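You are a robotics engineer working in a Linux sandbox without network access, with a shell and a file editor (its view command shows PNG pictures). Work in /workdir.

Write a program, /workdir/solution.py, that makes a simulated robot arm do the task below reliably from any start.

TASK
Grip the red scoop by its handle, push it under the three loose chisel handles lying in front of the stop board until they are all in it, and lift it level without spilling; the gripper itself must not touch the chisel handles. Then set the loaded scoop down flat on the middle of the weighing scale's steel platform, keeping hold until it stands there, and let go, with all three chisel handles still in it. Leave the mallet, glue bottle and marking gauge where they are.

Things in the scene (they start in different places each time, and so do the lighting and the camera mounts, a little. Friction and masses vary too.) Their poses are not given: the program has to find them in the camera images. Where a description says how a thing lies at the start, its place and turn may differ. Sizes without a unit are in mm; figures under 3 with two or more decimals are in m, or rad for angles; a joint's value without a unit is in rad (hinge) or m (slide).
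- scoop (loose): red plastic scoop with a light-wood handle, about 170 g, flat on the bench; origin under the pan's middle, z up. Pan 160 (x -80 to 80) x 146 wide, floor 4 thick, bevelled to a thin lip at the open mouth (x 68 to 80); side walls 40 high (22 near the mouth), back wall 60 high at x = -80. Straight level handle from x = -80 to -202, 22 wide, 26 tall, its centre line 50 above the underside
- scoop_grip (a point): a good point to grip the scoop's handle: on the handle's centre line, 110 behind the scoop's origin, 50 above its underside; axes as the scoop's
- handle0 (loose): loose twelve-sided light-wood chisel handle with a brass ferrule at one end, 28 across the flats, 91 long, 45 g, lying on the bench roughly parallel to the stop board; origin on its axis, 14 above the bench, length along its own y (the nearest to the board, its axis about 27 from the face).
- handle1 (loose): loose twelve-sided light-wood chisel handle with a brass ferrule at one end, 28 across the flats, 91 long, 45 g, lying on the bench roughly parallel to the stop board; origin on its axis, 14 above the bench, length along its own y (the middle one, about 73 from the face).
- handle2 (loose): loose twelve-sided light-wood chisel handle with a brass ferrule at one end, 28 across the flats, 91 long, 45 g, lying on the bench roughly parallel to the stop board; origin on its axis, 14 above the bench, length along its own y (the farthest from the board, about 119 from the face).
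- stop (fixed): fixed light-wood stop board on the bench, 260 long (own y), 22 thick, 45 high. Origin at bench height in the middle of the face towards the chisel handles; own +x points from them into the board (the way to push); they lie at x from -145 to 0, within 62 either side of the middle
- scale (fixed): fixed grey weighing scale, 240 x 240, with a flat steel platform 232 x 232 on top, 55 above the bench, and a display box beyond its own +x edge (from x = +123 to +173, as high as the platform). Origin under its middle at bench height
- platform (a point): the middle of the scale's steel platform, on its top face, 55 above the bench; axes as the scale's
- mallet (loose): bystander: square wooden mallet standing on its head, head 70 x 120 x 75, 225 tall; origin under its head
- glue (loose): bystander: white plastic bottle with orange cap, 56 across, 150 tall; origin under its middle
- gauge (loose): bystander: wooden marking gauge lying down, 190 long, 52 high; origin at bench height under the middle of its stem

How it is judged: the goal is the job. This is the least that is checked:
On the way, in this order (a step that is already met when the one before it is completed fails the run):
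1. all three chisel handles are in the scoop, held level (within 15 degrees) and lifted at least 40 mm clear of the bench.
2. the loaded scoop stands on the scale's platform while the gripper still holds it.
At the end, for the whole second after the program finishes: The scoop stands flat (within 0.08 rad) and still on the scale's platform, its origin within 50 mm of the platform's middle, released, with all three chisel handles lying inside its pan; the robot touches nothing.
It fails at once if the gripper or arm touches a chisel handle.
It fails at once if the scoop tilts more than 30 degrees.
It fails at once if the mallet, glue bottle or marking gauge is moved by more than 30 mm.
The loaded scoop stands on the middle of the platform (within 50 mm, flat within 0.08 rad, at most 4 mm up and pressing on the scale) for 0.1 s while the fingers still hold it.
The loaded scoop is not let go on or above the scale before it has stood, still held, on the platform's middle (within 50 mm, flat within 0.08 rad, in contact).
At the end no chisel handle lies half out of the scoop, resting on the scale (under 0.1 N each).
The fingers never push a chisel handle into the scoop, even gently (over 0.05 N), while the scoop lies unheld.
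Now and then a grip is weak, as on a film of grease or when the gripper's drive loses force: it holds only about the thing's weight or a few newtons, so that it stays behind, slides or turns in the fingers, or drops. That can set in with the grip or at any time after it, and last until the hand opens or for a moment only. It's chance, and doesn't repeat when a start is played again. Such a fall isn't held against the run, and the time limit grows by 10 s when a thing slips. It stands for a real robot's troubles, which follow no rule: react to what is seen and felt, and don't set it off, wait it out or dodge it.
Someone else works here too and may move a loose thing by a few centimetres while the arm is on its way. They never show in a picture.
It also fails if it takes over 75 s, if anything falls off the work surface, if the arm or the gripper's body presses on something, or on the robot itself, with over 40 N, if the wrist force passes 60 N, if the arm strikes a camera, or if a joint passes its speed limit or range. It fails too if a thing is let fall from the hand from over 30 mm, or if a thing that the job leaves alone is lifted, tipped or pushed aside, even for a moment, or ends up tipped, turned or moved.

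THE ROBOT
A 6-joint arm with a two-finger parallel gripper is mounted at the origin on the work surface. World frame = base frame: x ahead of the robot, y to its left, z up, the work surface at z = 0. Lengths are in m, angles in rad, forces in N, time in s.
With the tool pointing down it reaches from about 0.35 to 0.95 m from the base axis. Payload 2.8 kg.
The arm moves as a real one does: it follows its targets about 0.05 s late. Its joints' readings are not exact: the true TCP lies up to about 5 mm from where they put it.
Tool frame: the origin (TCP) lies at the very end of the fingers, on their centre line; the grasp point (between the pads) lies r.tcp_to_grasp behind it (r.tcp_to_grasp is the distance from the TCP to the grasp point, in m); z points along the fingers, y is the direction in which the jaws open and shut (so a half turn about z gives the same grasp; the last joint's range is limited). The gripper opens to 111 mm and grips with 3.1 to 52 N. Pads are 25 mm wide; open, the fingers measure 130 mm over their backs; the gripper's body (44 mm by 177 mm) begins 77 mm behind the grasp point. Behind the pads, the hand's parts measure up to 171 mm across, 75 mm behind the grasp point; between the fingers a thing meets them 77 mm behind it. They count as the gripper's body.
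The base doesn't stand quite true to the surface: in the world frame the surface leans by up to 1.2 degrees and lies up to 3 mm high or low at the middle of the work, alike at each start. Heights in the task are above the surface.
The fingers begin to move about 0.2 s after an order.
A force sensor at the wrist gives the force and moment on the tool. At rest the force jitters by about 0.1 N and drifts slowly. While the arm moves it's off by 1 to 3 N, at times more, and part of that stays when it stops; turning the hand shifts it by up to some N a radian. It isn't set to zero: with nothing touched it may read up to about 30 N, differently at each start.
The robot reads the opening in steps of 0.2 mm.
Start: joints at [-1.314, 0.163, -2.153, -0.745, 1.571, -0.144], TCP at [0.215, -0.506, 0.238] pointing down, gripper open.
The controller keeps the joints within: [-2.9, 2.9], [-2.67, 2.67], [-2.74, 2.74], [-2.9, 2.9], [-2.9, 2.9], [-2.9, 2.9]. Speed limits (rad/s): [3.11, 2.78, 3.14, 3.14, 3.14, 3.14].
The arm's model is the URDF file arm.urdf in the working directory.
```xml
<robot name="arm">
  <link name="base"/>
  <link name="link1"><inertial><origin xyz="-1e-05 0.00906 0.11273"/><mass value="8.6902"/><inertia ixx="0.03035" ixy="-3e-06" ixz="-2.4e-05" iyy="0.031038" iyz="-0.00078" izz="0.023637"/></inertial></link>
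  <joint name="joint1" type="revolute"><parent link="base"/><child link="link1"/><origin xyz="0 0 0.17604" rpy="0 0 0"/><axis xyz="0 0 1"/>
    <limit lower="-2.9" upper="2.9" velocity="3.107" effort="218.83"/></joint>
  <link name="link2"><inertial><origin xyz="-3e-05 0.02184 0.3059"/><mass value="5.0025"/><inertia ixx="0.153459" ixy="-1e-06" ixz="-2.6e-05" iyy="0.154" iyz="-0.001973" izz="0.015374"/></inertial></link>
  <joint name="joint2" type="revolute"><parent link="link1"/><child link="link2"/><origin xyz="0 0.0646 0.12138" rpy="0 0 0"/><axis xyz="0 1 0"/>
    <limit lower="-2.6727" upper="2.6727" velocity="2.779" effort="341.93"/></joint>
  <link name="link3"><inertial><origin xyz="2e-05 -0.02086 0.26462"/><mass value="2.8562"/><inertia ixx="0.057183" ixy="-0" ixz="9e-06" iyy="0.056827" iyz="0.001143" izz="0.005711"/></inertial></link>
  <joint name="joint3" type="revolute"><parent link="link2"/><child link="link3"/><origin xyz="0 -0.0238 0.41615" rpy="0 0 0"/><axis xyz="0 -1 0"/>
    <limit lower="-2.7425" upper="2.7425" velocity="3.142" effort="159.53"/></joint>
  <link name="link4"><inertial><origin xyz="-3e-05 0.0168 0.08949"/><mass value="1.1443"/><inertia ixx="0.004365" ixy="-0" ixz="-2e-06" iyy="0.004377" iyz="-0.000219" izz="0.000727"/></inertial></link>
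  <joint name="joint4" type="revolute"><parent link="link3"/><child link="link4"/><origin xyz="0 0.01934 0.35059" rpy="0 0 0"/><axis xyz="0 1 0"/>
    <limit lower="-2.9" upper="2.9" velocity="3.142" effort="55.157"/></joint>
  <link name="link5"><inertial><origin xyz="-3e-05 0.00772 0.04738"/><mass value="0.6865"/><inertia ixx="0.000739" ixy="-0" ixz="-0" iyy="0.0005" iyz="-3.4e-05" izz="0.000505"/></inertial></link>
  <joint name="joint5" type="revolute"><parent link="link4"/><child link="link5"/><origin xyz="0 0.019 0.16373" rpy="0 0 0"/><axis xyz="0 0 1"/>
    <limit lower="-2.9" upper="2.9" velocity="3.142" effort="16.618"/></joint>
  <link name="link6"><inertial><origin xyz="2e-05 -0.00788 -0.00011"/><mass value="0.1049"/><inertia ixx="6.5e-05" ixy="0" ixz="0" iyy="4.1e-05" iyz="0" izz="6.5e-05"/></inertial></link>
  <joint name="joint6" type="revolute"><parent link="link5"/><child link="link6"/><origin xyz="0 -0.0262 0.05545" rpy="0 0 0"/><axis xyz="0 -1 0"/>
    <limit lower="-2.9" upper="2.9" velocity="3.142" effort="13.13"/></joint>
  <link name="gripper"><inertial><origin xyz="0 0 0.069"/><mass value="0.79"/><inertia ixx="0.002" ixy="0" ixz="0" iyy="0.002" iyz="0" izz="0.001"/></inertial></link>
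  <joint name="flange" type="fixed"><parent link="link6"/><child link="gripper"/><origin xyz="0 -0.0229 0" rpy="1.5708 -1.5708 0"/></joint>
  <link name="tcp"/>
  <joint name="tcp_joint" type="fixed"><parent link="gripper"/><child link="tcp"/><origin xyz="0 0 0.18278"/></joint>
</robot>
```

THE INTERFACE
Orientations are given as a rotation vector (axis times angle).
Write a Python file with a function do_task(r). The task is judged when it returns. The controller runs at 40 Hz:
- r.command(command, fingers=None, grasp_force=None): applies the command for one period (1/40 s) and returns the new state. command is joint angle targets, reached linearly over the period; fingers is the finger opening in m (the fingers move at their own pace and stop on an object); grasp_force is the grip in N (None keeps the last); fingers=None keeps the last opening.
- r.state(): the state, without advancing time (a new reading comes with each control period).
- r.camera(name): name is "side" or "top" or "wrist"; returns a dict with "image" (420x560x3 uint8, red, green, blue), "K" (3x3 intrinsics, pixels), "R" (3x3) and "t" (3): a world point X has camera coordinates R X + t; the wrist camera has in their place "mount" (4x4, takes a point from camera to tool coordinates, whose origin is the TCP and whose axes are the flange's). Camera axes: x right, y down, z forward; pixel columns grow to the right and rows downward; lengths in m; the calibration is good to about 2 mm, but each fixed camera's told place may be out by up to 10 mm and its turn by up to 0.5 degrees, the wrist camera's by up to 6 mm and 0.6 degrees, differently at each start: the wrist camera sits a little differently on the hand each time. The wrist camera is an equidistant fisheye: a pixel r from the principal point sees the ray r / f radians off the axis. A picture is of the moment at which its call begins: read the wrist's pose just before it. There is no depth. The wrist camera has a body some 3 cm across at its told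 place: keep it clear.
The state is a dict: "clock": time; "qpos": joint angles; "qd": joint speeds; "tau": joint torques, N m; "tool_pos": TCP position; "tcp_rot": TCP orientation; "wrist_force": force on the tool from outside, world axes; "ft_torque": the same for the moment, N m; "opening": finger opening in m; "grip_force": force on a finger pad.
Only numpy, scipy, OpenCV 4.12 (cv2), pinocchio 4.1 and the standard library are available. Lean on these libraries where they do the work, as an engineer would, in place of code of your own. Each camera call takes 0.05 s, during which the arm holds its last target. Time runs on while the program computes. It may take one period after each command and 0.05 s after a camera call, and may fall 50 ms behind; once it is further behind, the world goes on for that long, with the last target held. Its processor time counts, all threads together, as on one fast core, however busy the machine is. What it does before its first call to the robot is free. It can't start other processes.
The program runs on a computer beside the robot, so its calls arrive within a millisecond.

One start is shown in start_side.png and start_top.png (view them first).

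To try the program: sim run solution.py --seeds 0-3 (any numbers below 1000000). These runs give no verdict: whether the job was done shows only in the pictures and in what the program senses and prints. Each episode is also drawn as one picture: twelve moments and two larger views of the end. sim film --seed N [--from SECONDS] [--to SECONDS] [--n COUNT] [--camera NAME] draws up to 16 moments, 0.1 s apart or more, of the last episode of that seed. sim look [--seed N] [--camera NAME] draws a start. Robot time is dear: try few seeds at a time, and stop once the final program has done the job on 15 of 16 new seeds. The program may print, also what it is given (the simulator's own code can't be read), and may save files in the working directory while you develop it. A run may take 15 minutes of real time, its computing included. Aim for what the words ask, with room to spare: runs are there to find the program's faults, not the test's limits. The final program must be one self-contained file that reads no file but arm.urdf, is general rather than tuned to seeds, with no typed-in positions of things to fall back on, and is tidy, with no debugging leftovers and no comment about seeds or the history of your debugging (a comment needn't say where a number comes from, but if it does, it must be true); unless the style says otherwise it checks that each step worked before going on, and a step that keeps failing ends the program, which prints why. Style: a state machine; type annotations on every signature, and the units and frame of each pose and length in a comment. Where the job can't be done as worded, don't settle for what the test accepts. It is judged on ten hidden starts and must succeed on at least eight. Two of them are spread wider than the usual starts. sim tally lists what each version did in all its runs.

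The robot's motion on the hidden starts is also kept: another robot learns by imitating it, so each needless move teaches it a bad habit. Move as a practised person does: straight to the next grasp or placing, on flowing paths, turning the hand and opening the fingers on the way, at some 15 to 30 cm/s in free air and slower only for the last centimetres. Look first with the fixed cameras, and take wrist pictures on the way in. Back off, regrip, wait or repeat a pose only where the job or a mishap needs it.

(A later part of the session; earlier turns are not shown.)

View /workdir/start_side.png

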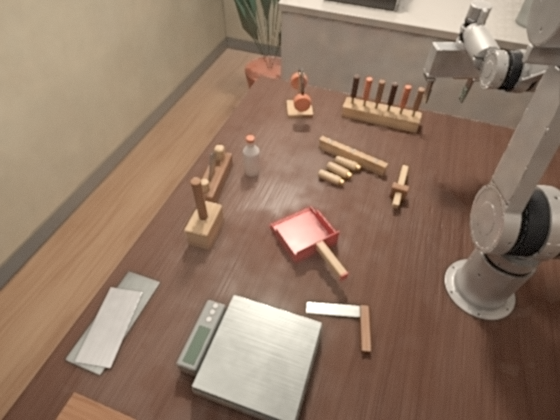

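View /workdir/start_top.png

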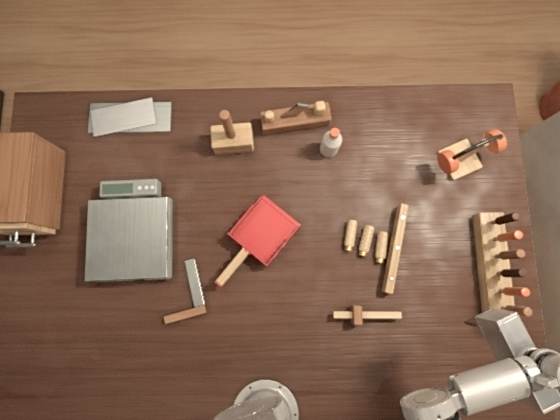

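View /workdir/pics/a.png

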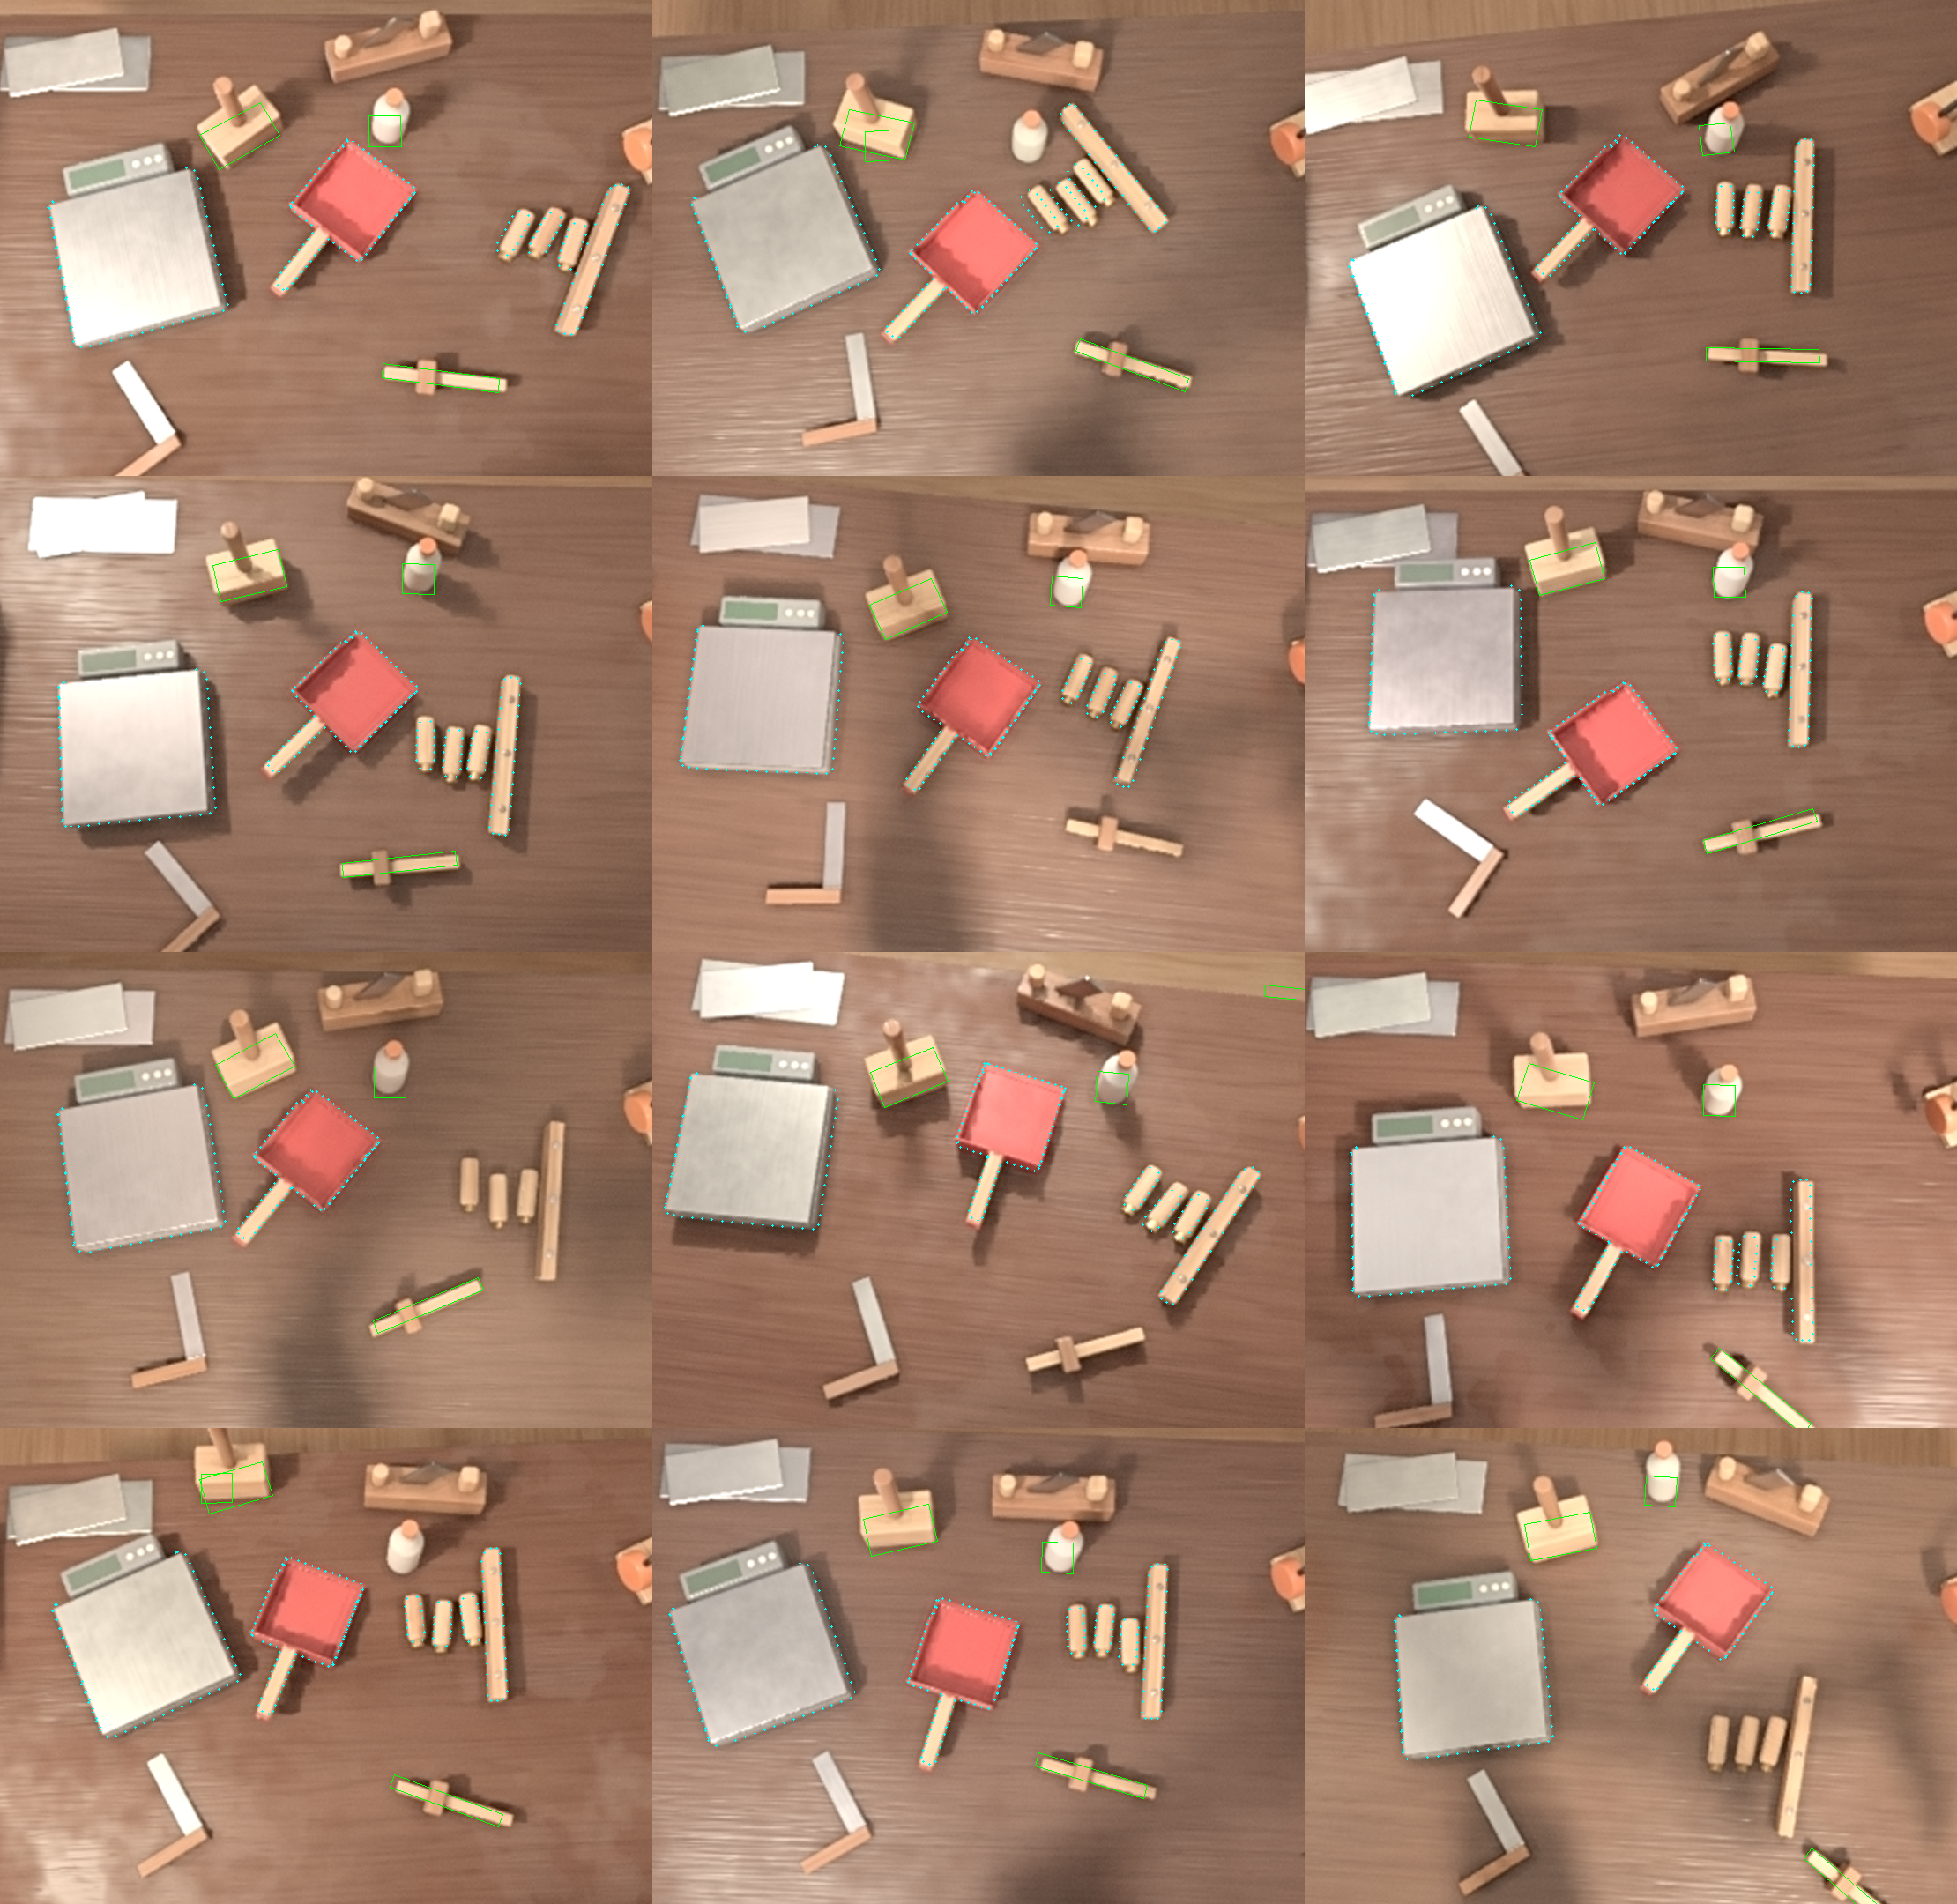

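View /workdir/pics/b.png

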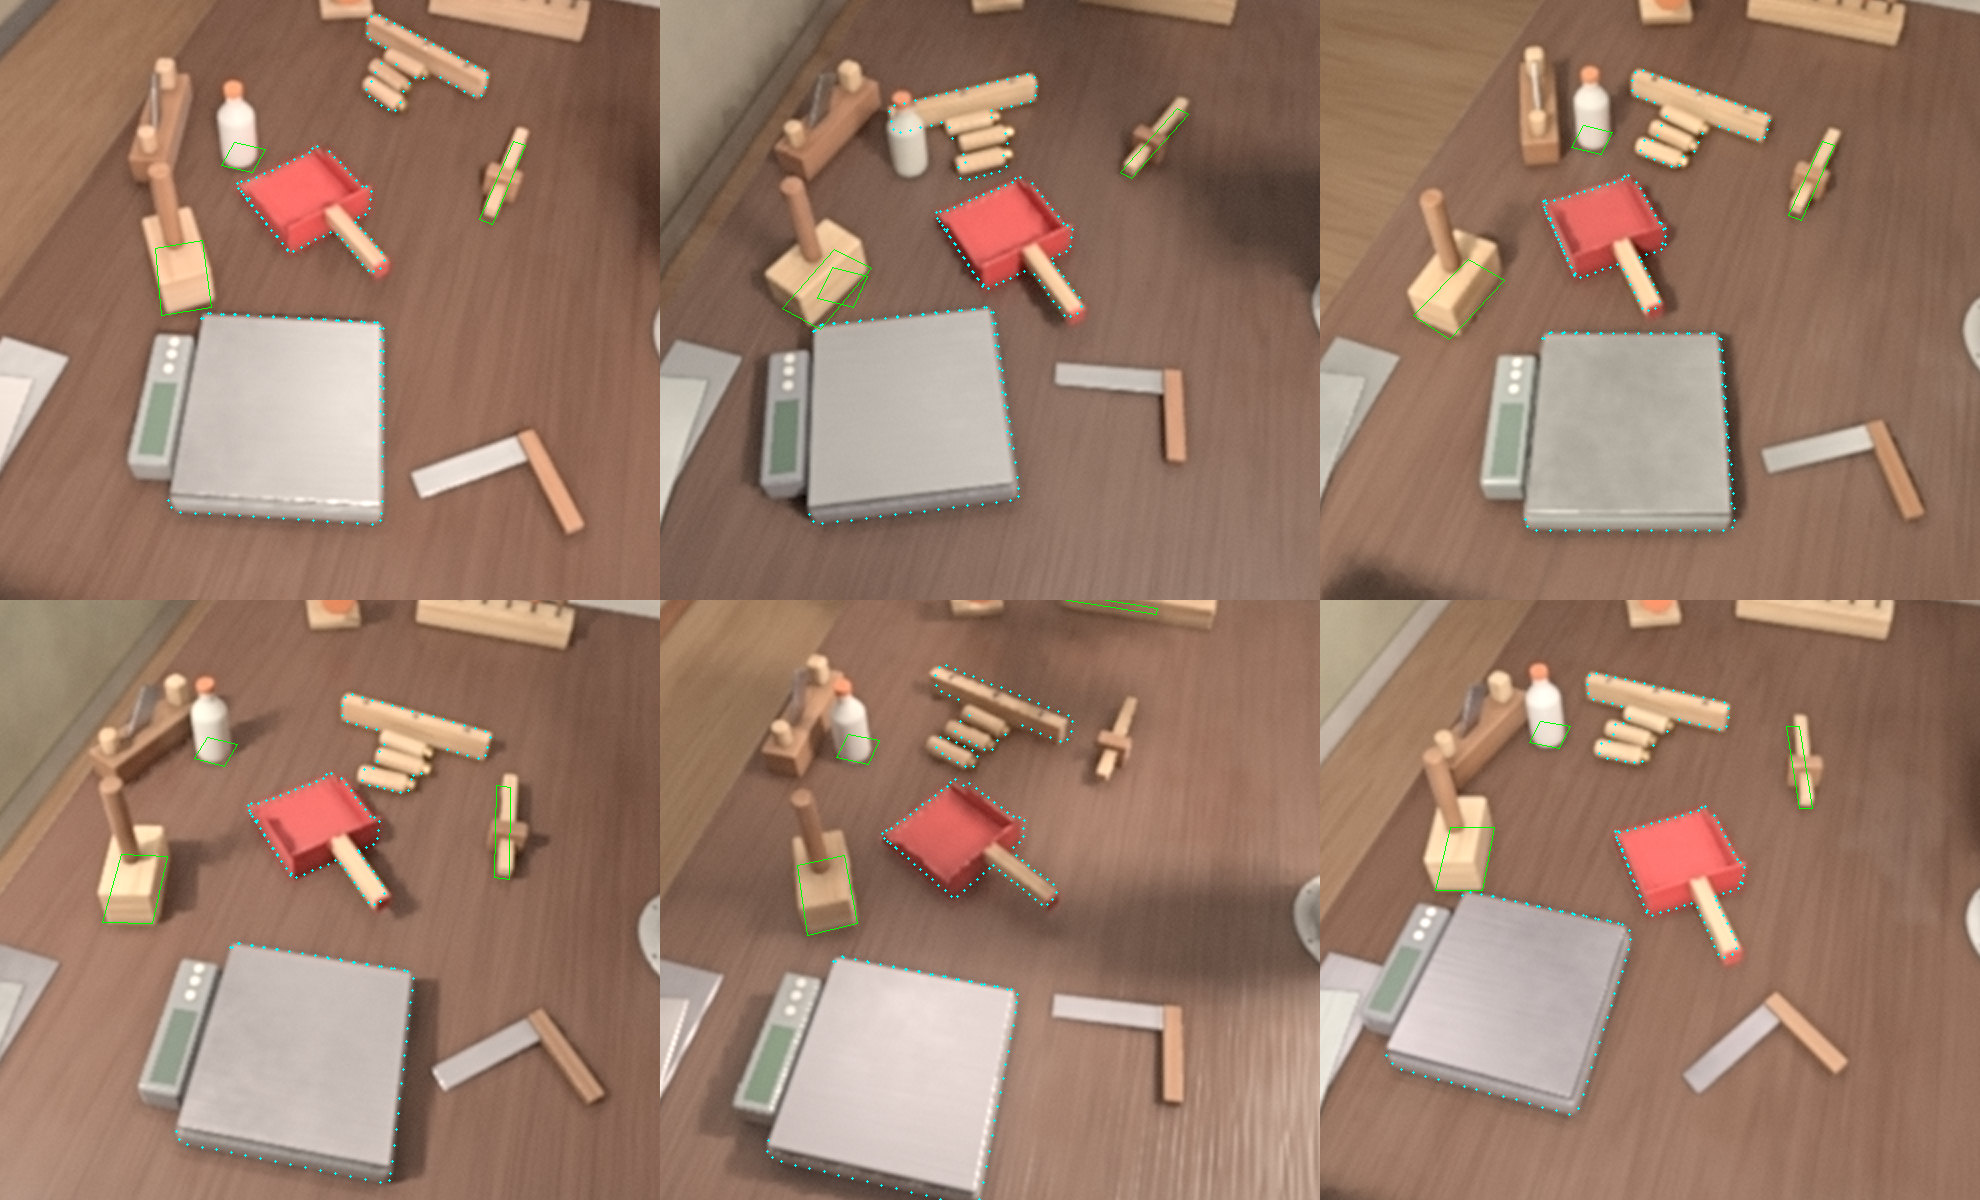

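```bash
cd /workdir; cat > dev/t2.py <<'E'
import pickle,cv2,numpy as np,time
rows=[]
for i,n,sl in ((1,'top',np.s_[130:260,230:390]),(6,'top',np.s_[130:280,280:440]),(11,'top',np.s_[190:320,270:430]),(4,'side',np.s_[130:260,180:340]),(3,'wrist',np.s_[190:320,0:160])):
    im=pickle.load(open(f'data/s{i}.pkl','rb'))[n]['image']
    t=time.process_time()
    r,g,b=cv2.split(im.astype(np.float32)); L=.299*r+.587*g+.114*b
    y=(g-b)-.5*(r-g)
    Lb=cv2.GaussianBlur(L,(0,0),1.5); m=lambda a:cv2.blur(a,(5,5))
    mL=m(Lb); a=(m(y*Lb)-m(y)*mL)/(m(Lb*Lb)-mL*mL+20)
    ys=y+m(a)*(L-Lb)
    print(time.process_time()-t)
    f=lambda v:cv2.cvtColor(np.clip(v,0,255).astype(np.uint8),8)[sl][:130]
    rows.append(np.hstack([im[...,::-1][sl][:130],f(y*4+60),f(ys*4+60),f(ys/(L+40)*900+60),f((.5-(r-b)/(r+10))*500)]))
cv2.imwrite('pics/a.png',cv2.resize(np.vstack(rows),None,fx=2.4,fy=2.4,interpolation=cv2.INTER_CUBIC))
E
python dev/t2.py; OMP_NUM_THREADS=1 python -m cProfile -s tottime dev/t1.py | grep -A18 "tottime"
```

View /workdir/pics/a.png

```text
0.026857972999999924
0.02312502400000005
0.01783075600000006
0.018504420999999938
0.017482473000000054
   ncalls  tottime  percall  cumtime  percall filename:lineno(function)
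     1492   15.315    0.010   15.315    0.010 {filter2D}
        2    0.581    0.291    0.581    0.291 {imwrite}
     6450    0.423    0.000    0.423    0.000 vis.py:386(inside)
    20986    0.318    0.000    0.318    0.000 {method 'astype' of 'numpy.ndarray' objects}
     4875    0.285    0.000    0.725    0.000 vis.py:154(covered)
    27904    0.269    0.000    0.269    0.000 {method 'reduce' of 'numpy.ufunc' objects}
      327    0.252    0.001    1.254    0.004 vis.py:163(edge_points)
      102    0.244    0.002    2.844    0.028 vis.py:293(fit)
     5255    0.215    0.000    0.216    0.000 vis.py:47(apply)
       24    0.214    0.009    0.214    0.009 {split}
    69/65    0.205    0.003    0.214    0.003 {built-in method _imp.create_dynamic}
     2720    0.201    0.000    0.201    0.000 vis.py:133(project)
     6663    0.172    0.000    0.308    0.000 _linalg.py:557(inv)
       24    0.168    0.007    0.648    0.027 vis.py:118(__init__)
     5817    0.166    0.000    0.232    0.000 numeric.py:1219(roll)
    22538    0.158    0.000    0.323    0.000 vis.py:29(pose)
      572    0.151    0.000    0.448    0.001 vis.py:191(find_edges)
      944    0.147    0.000    0.147    0.000 {remap}
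```

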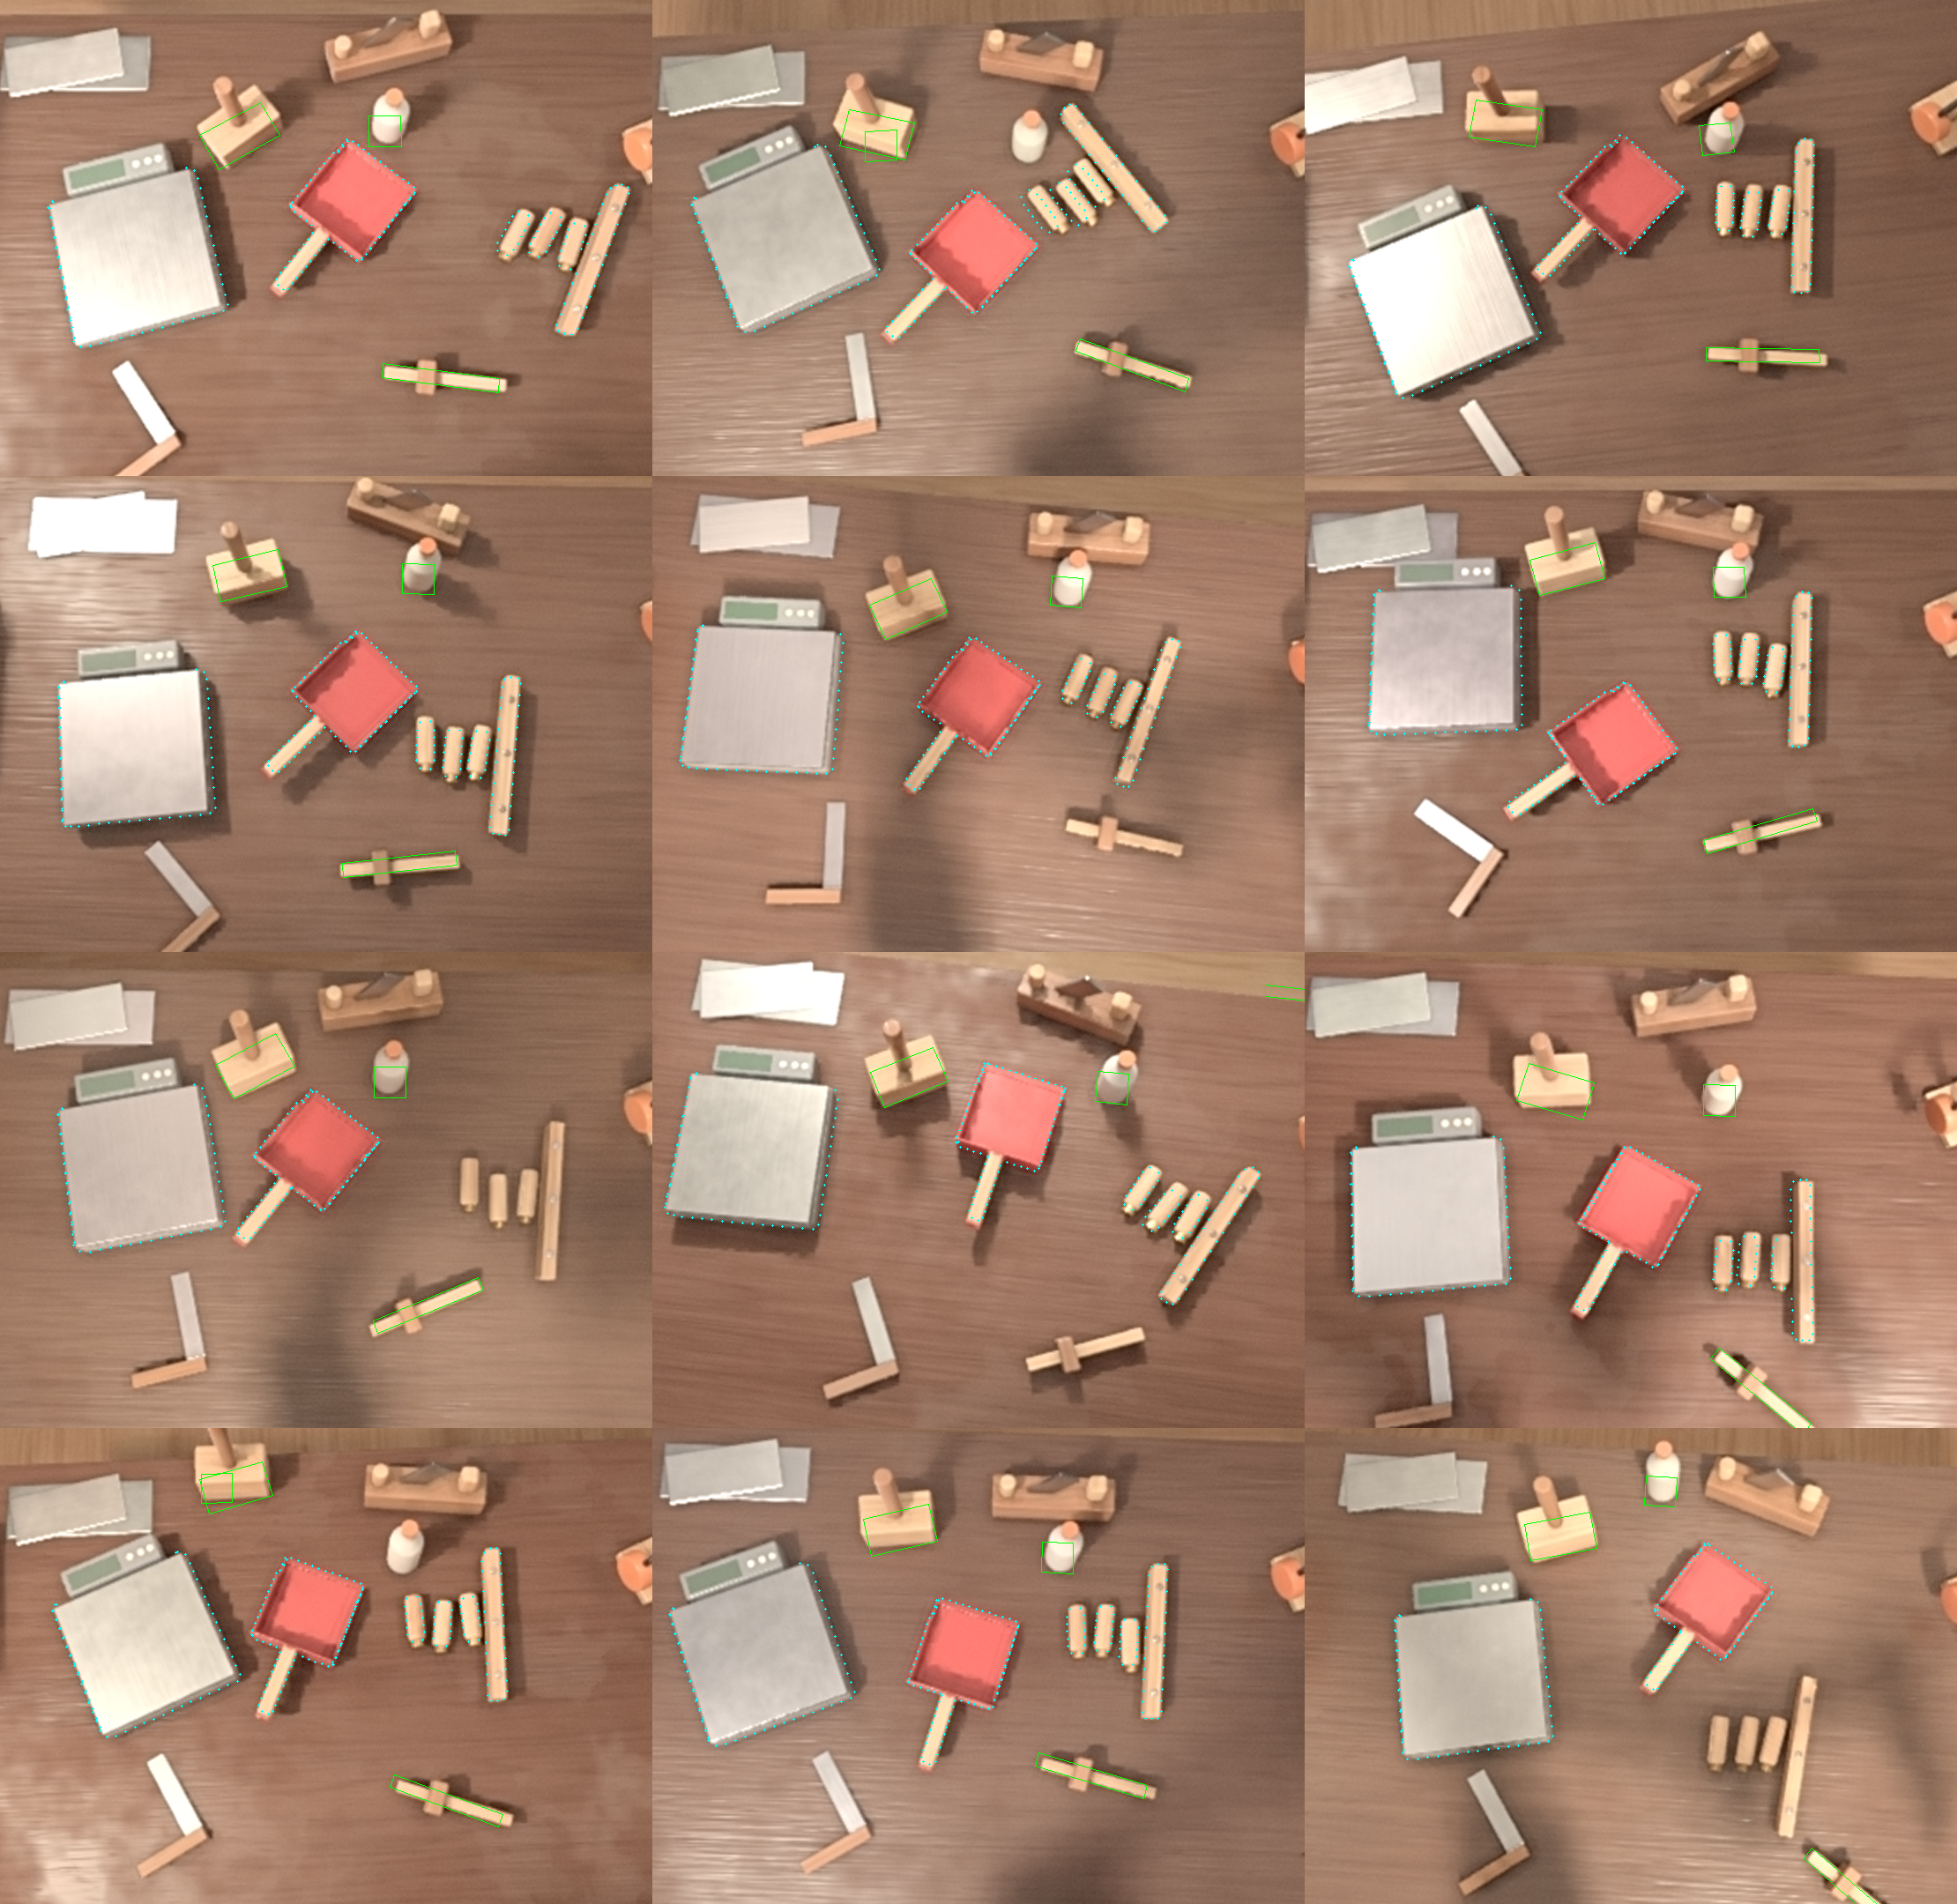

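```bash
cd /workdir; python dev/t2.py
```

View /workdir/pics/a.png

```text
0.025914776000000028
0.018882481999999978
0.018029034
0.01685488699999993
0.015573488999999996
```

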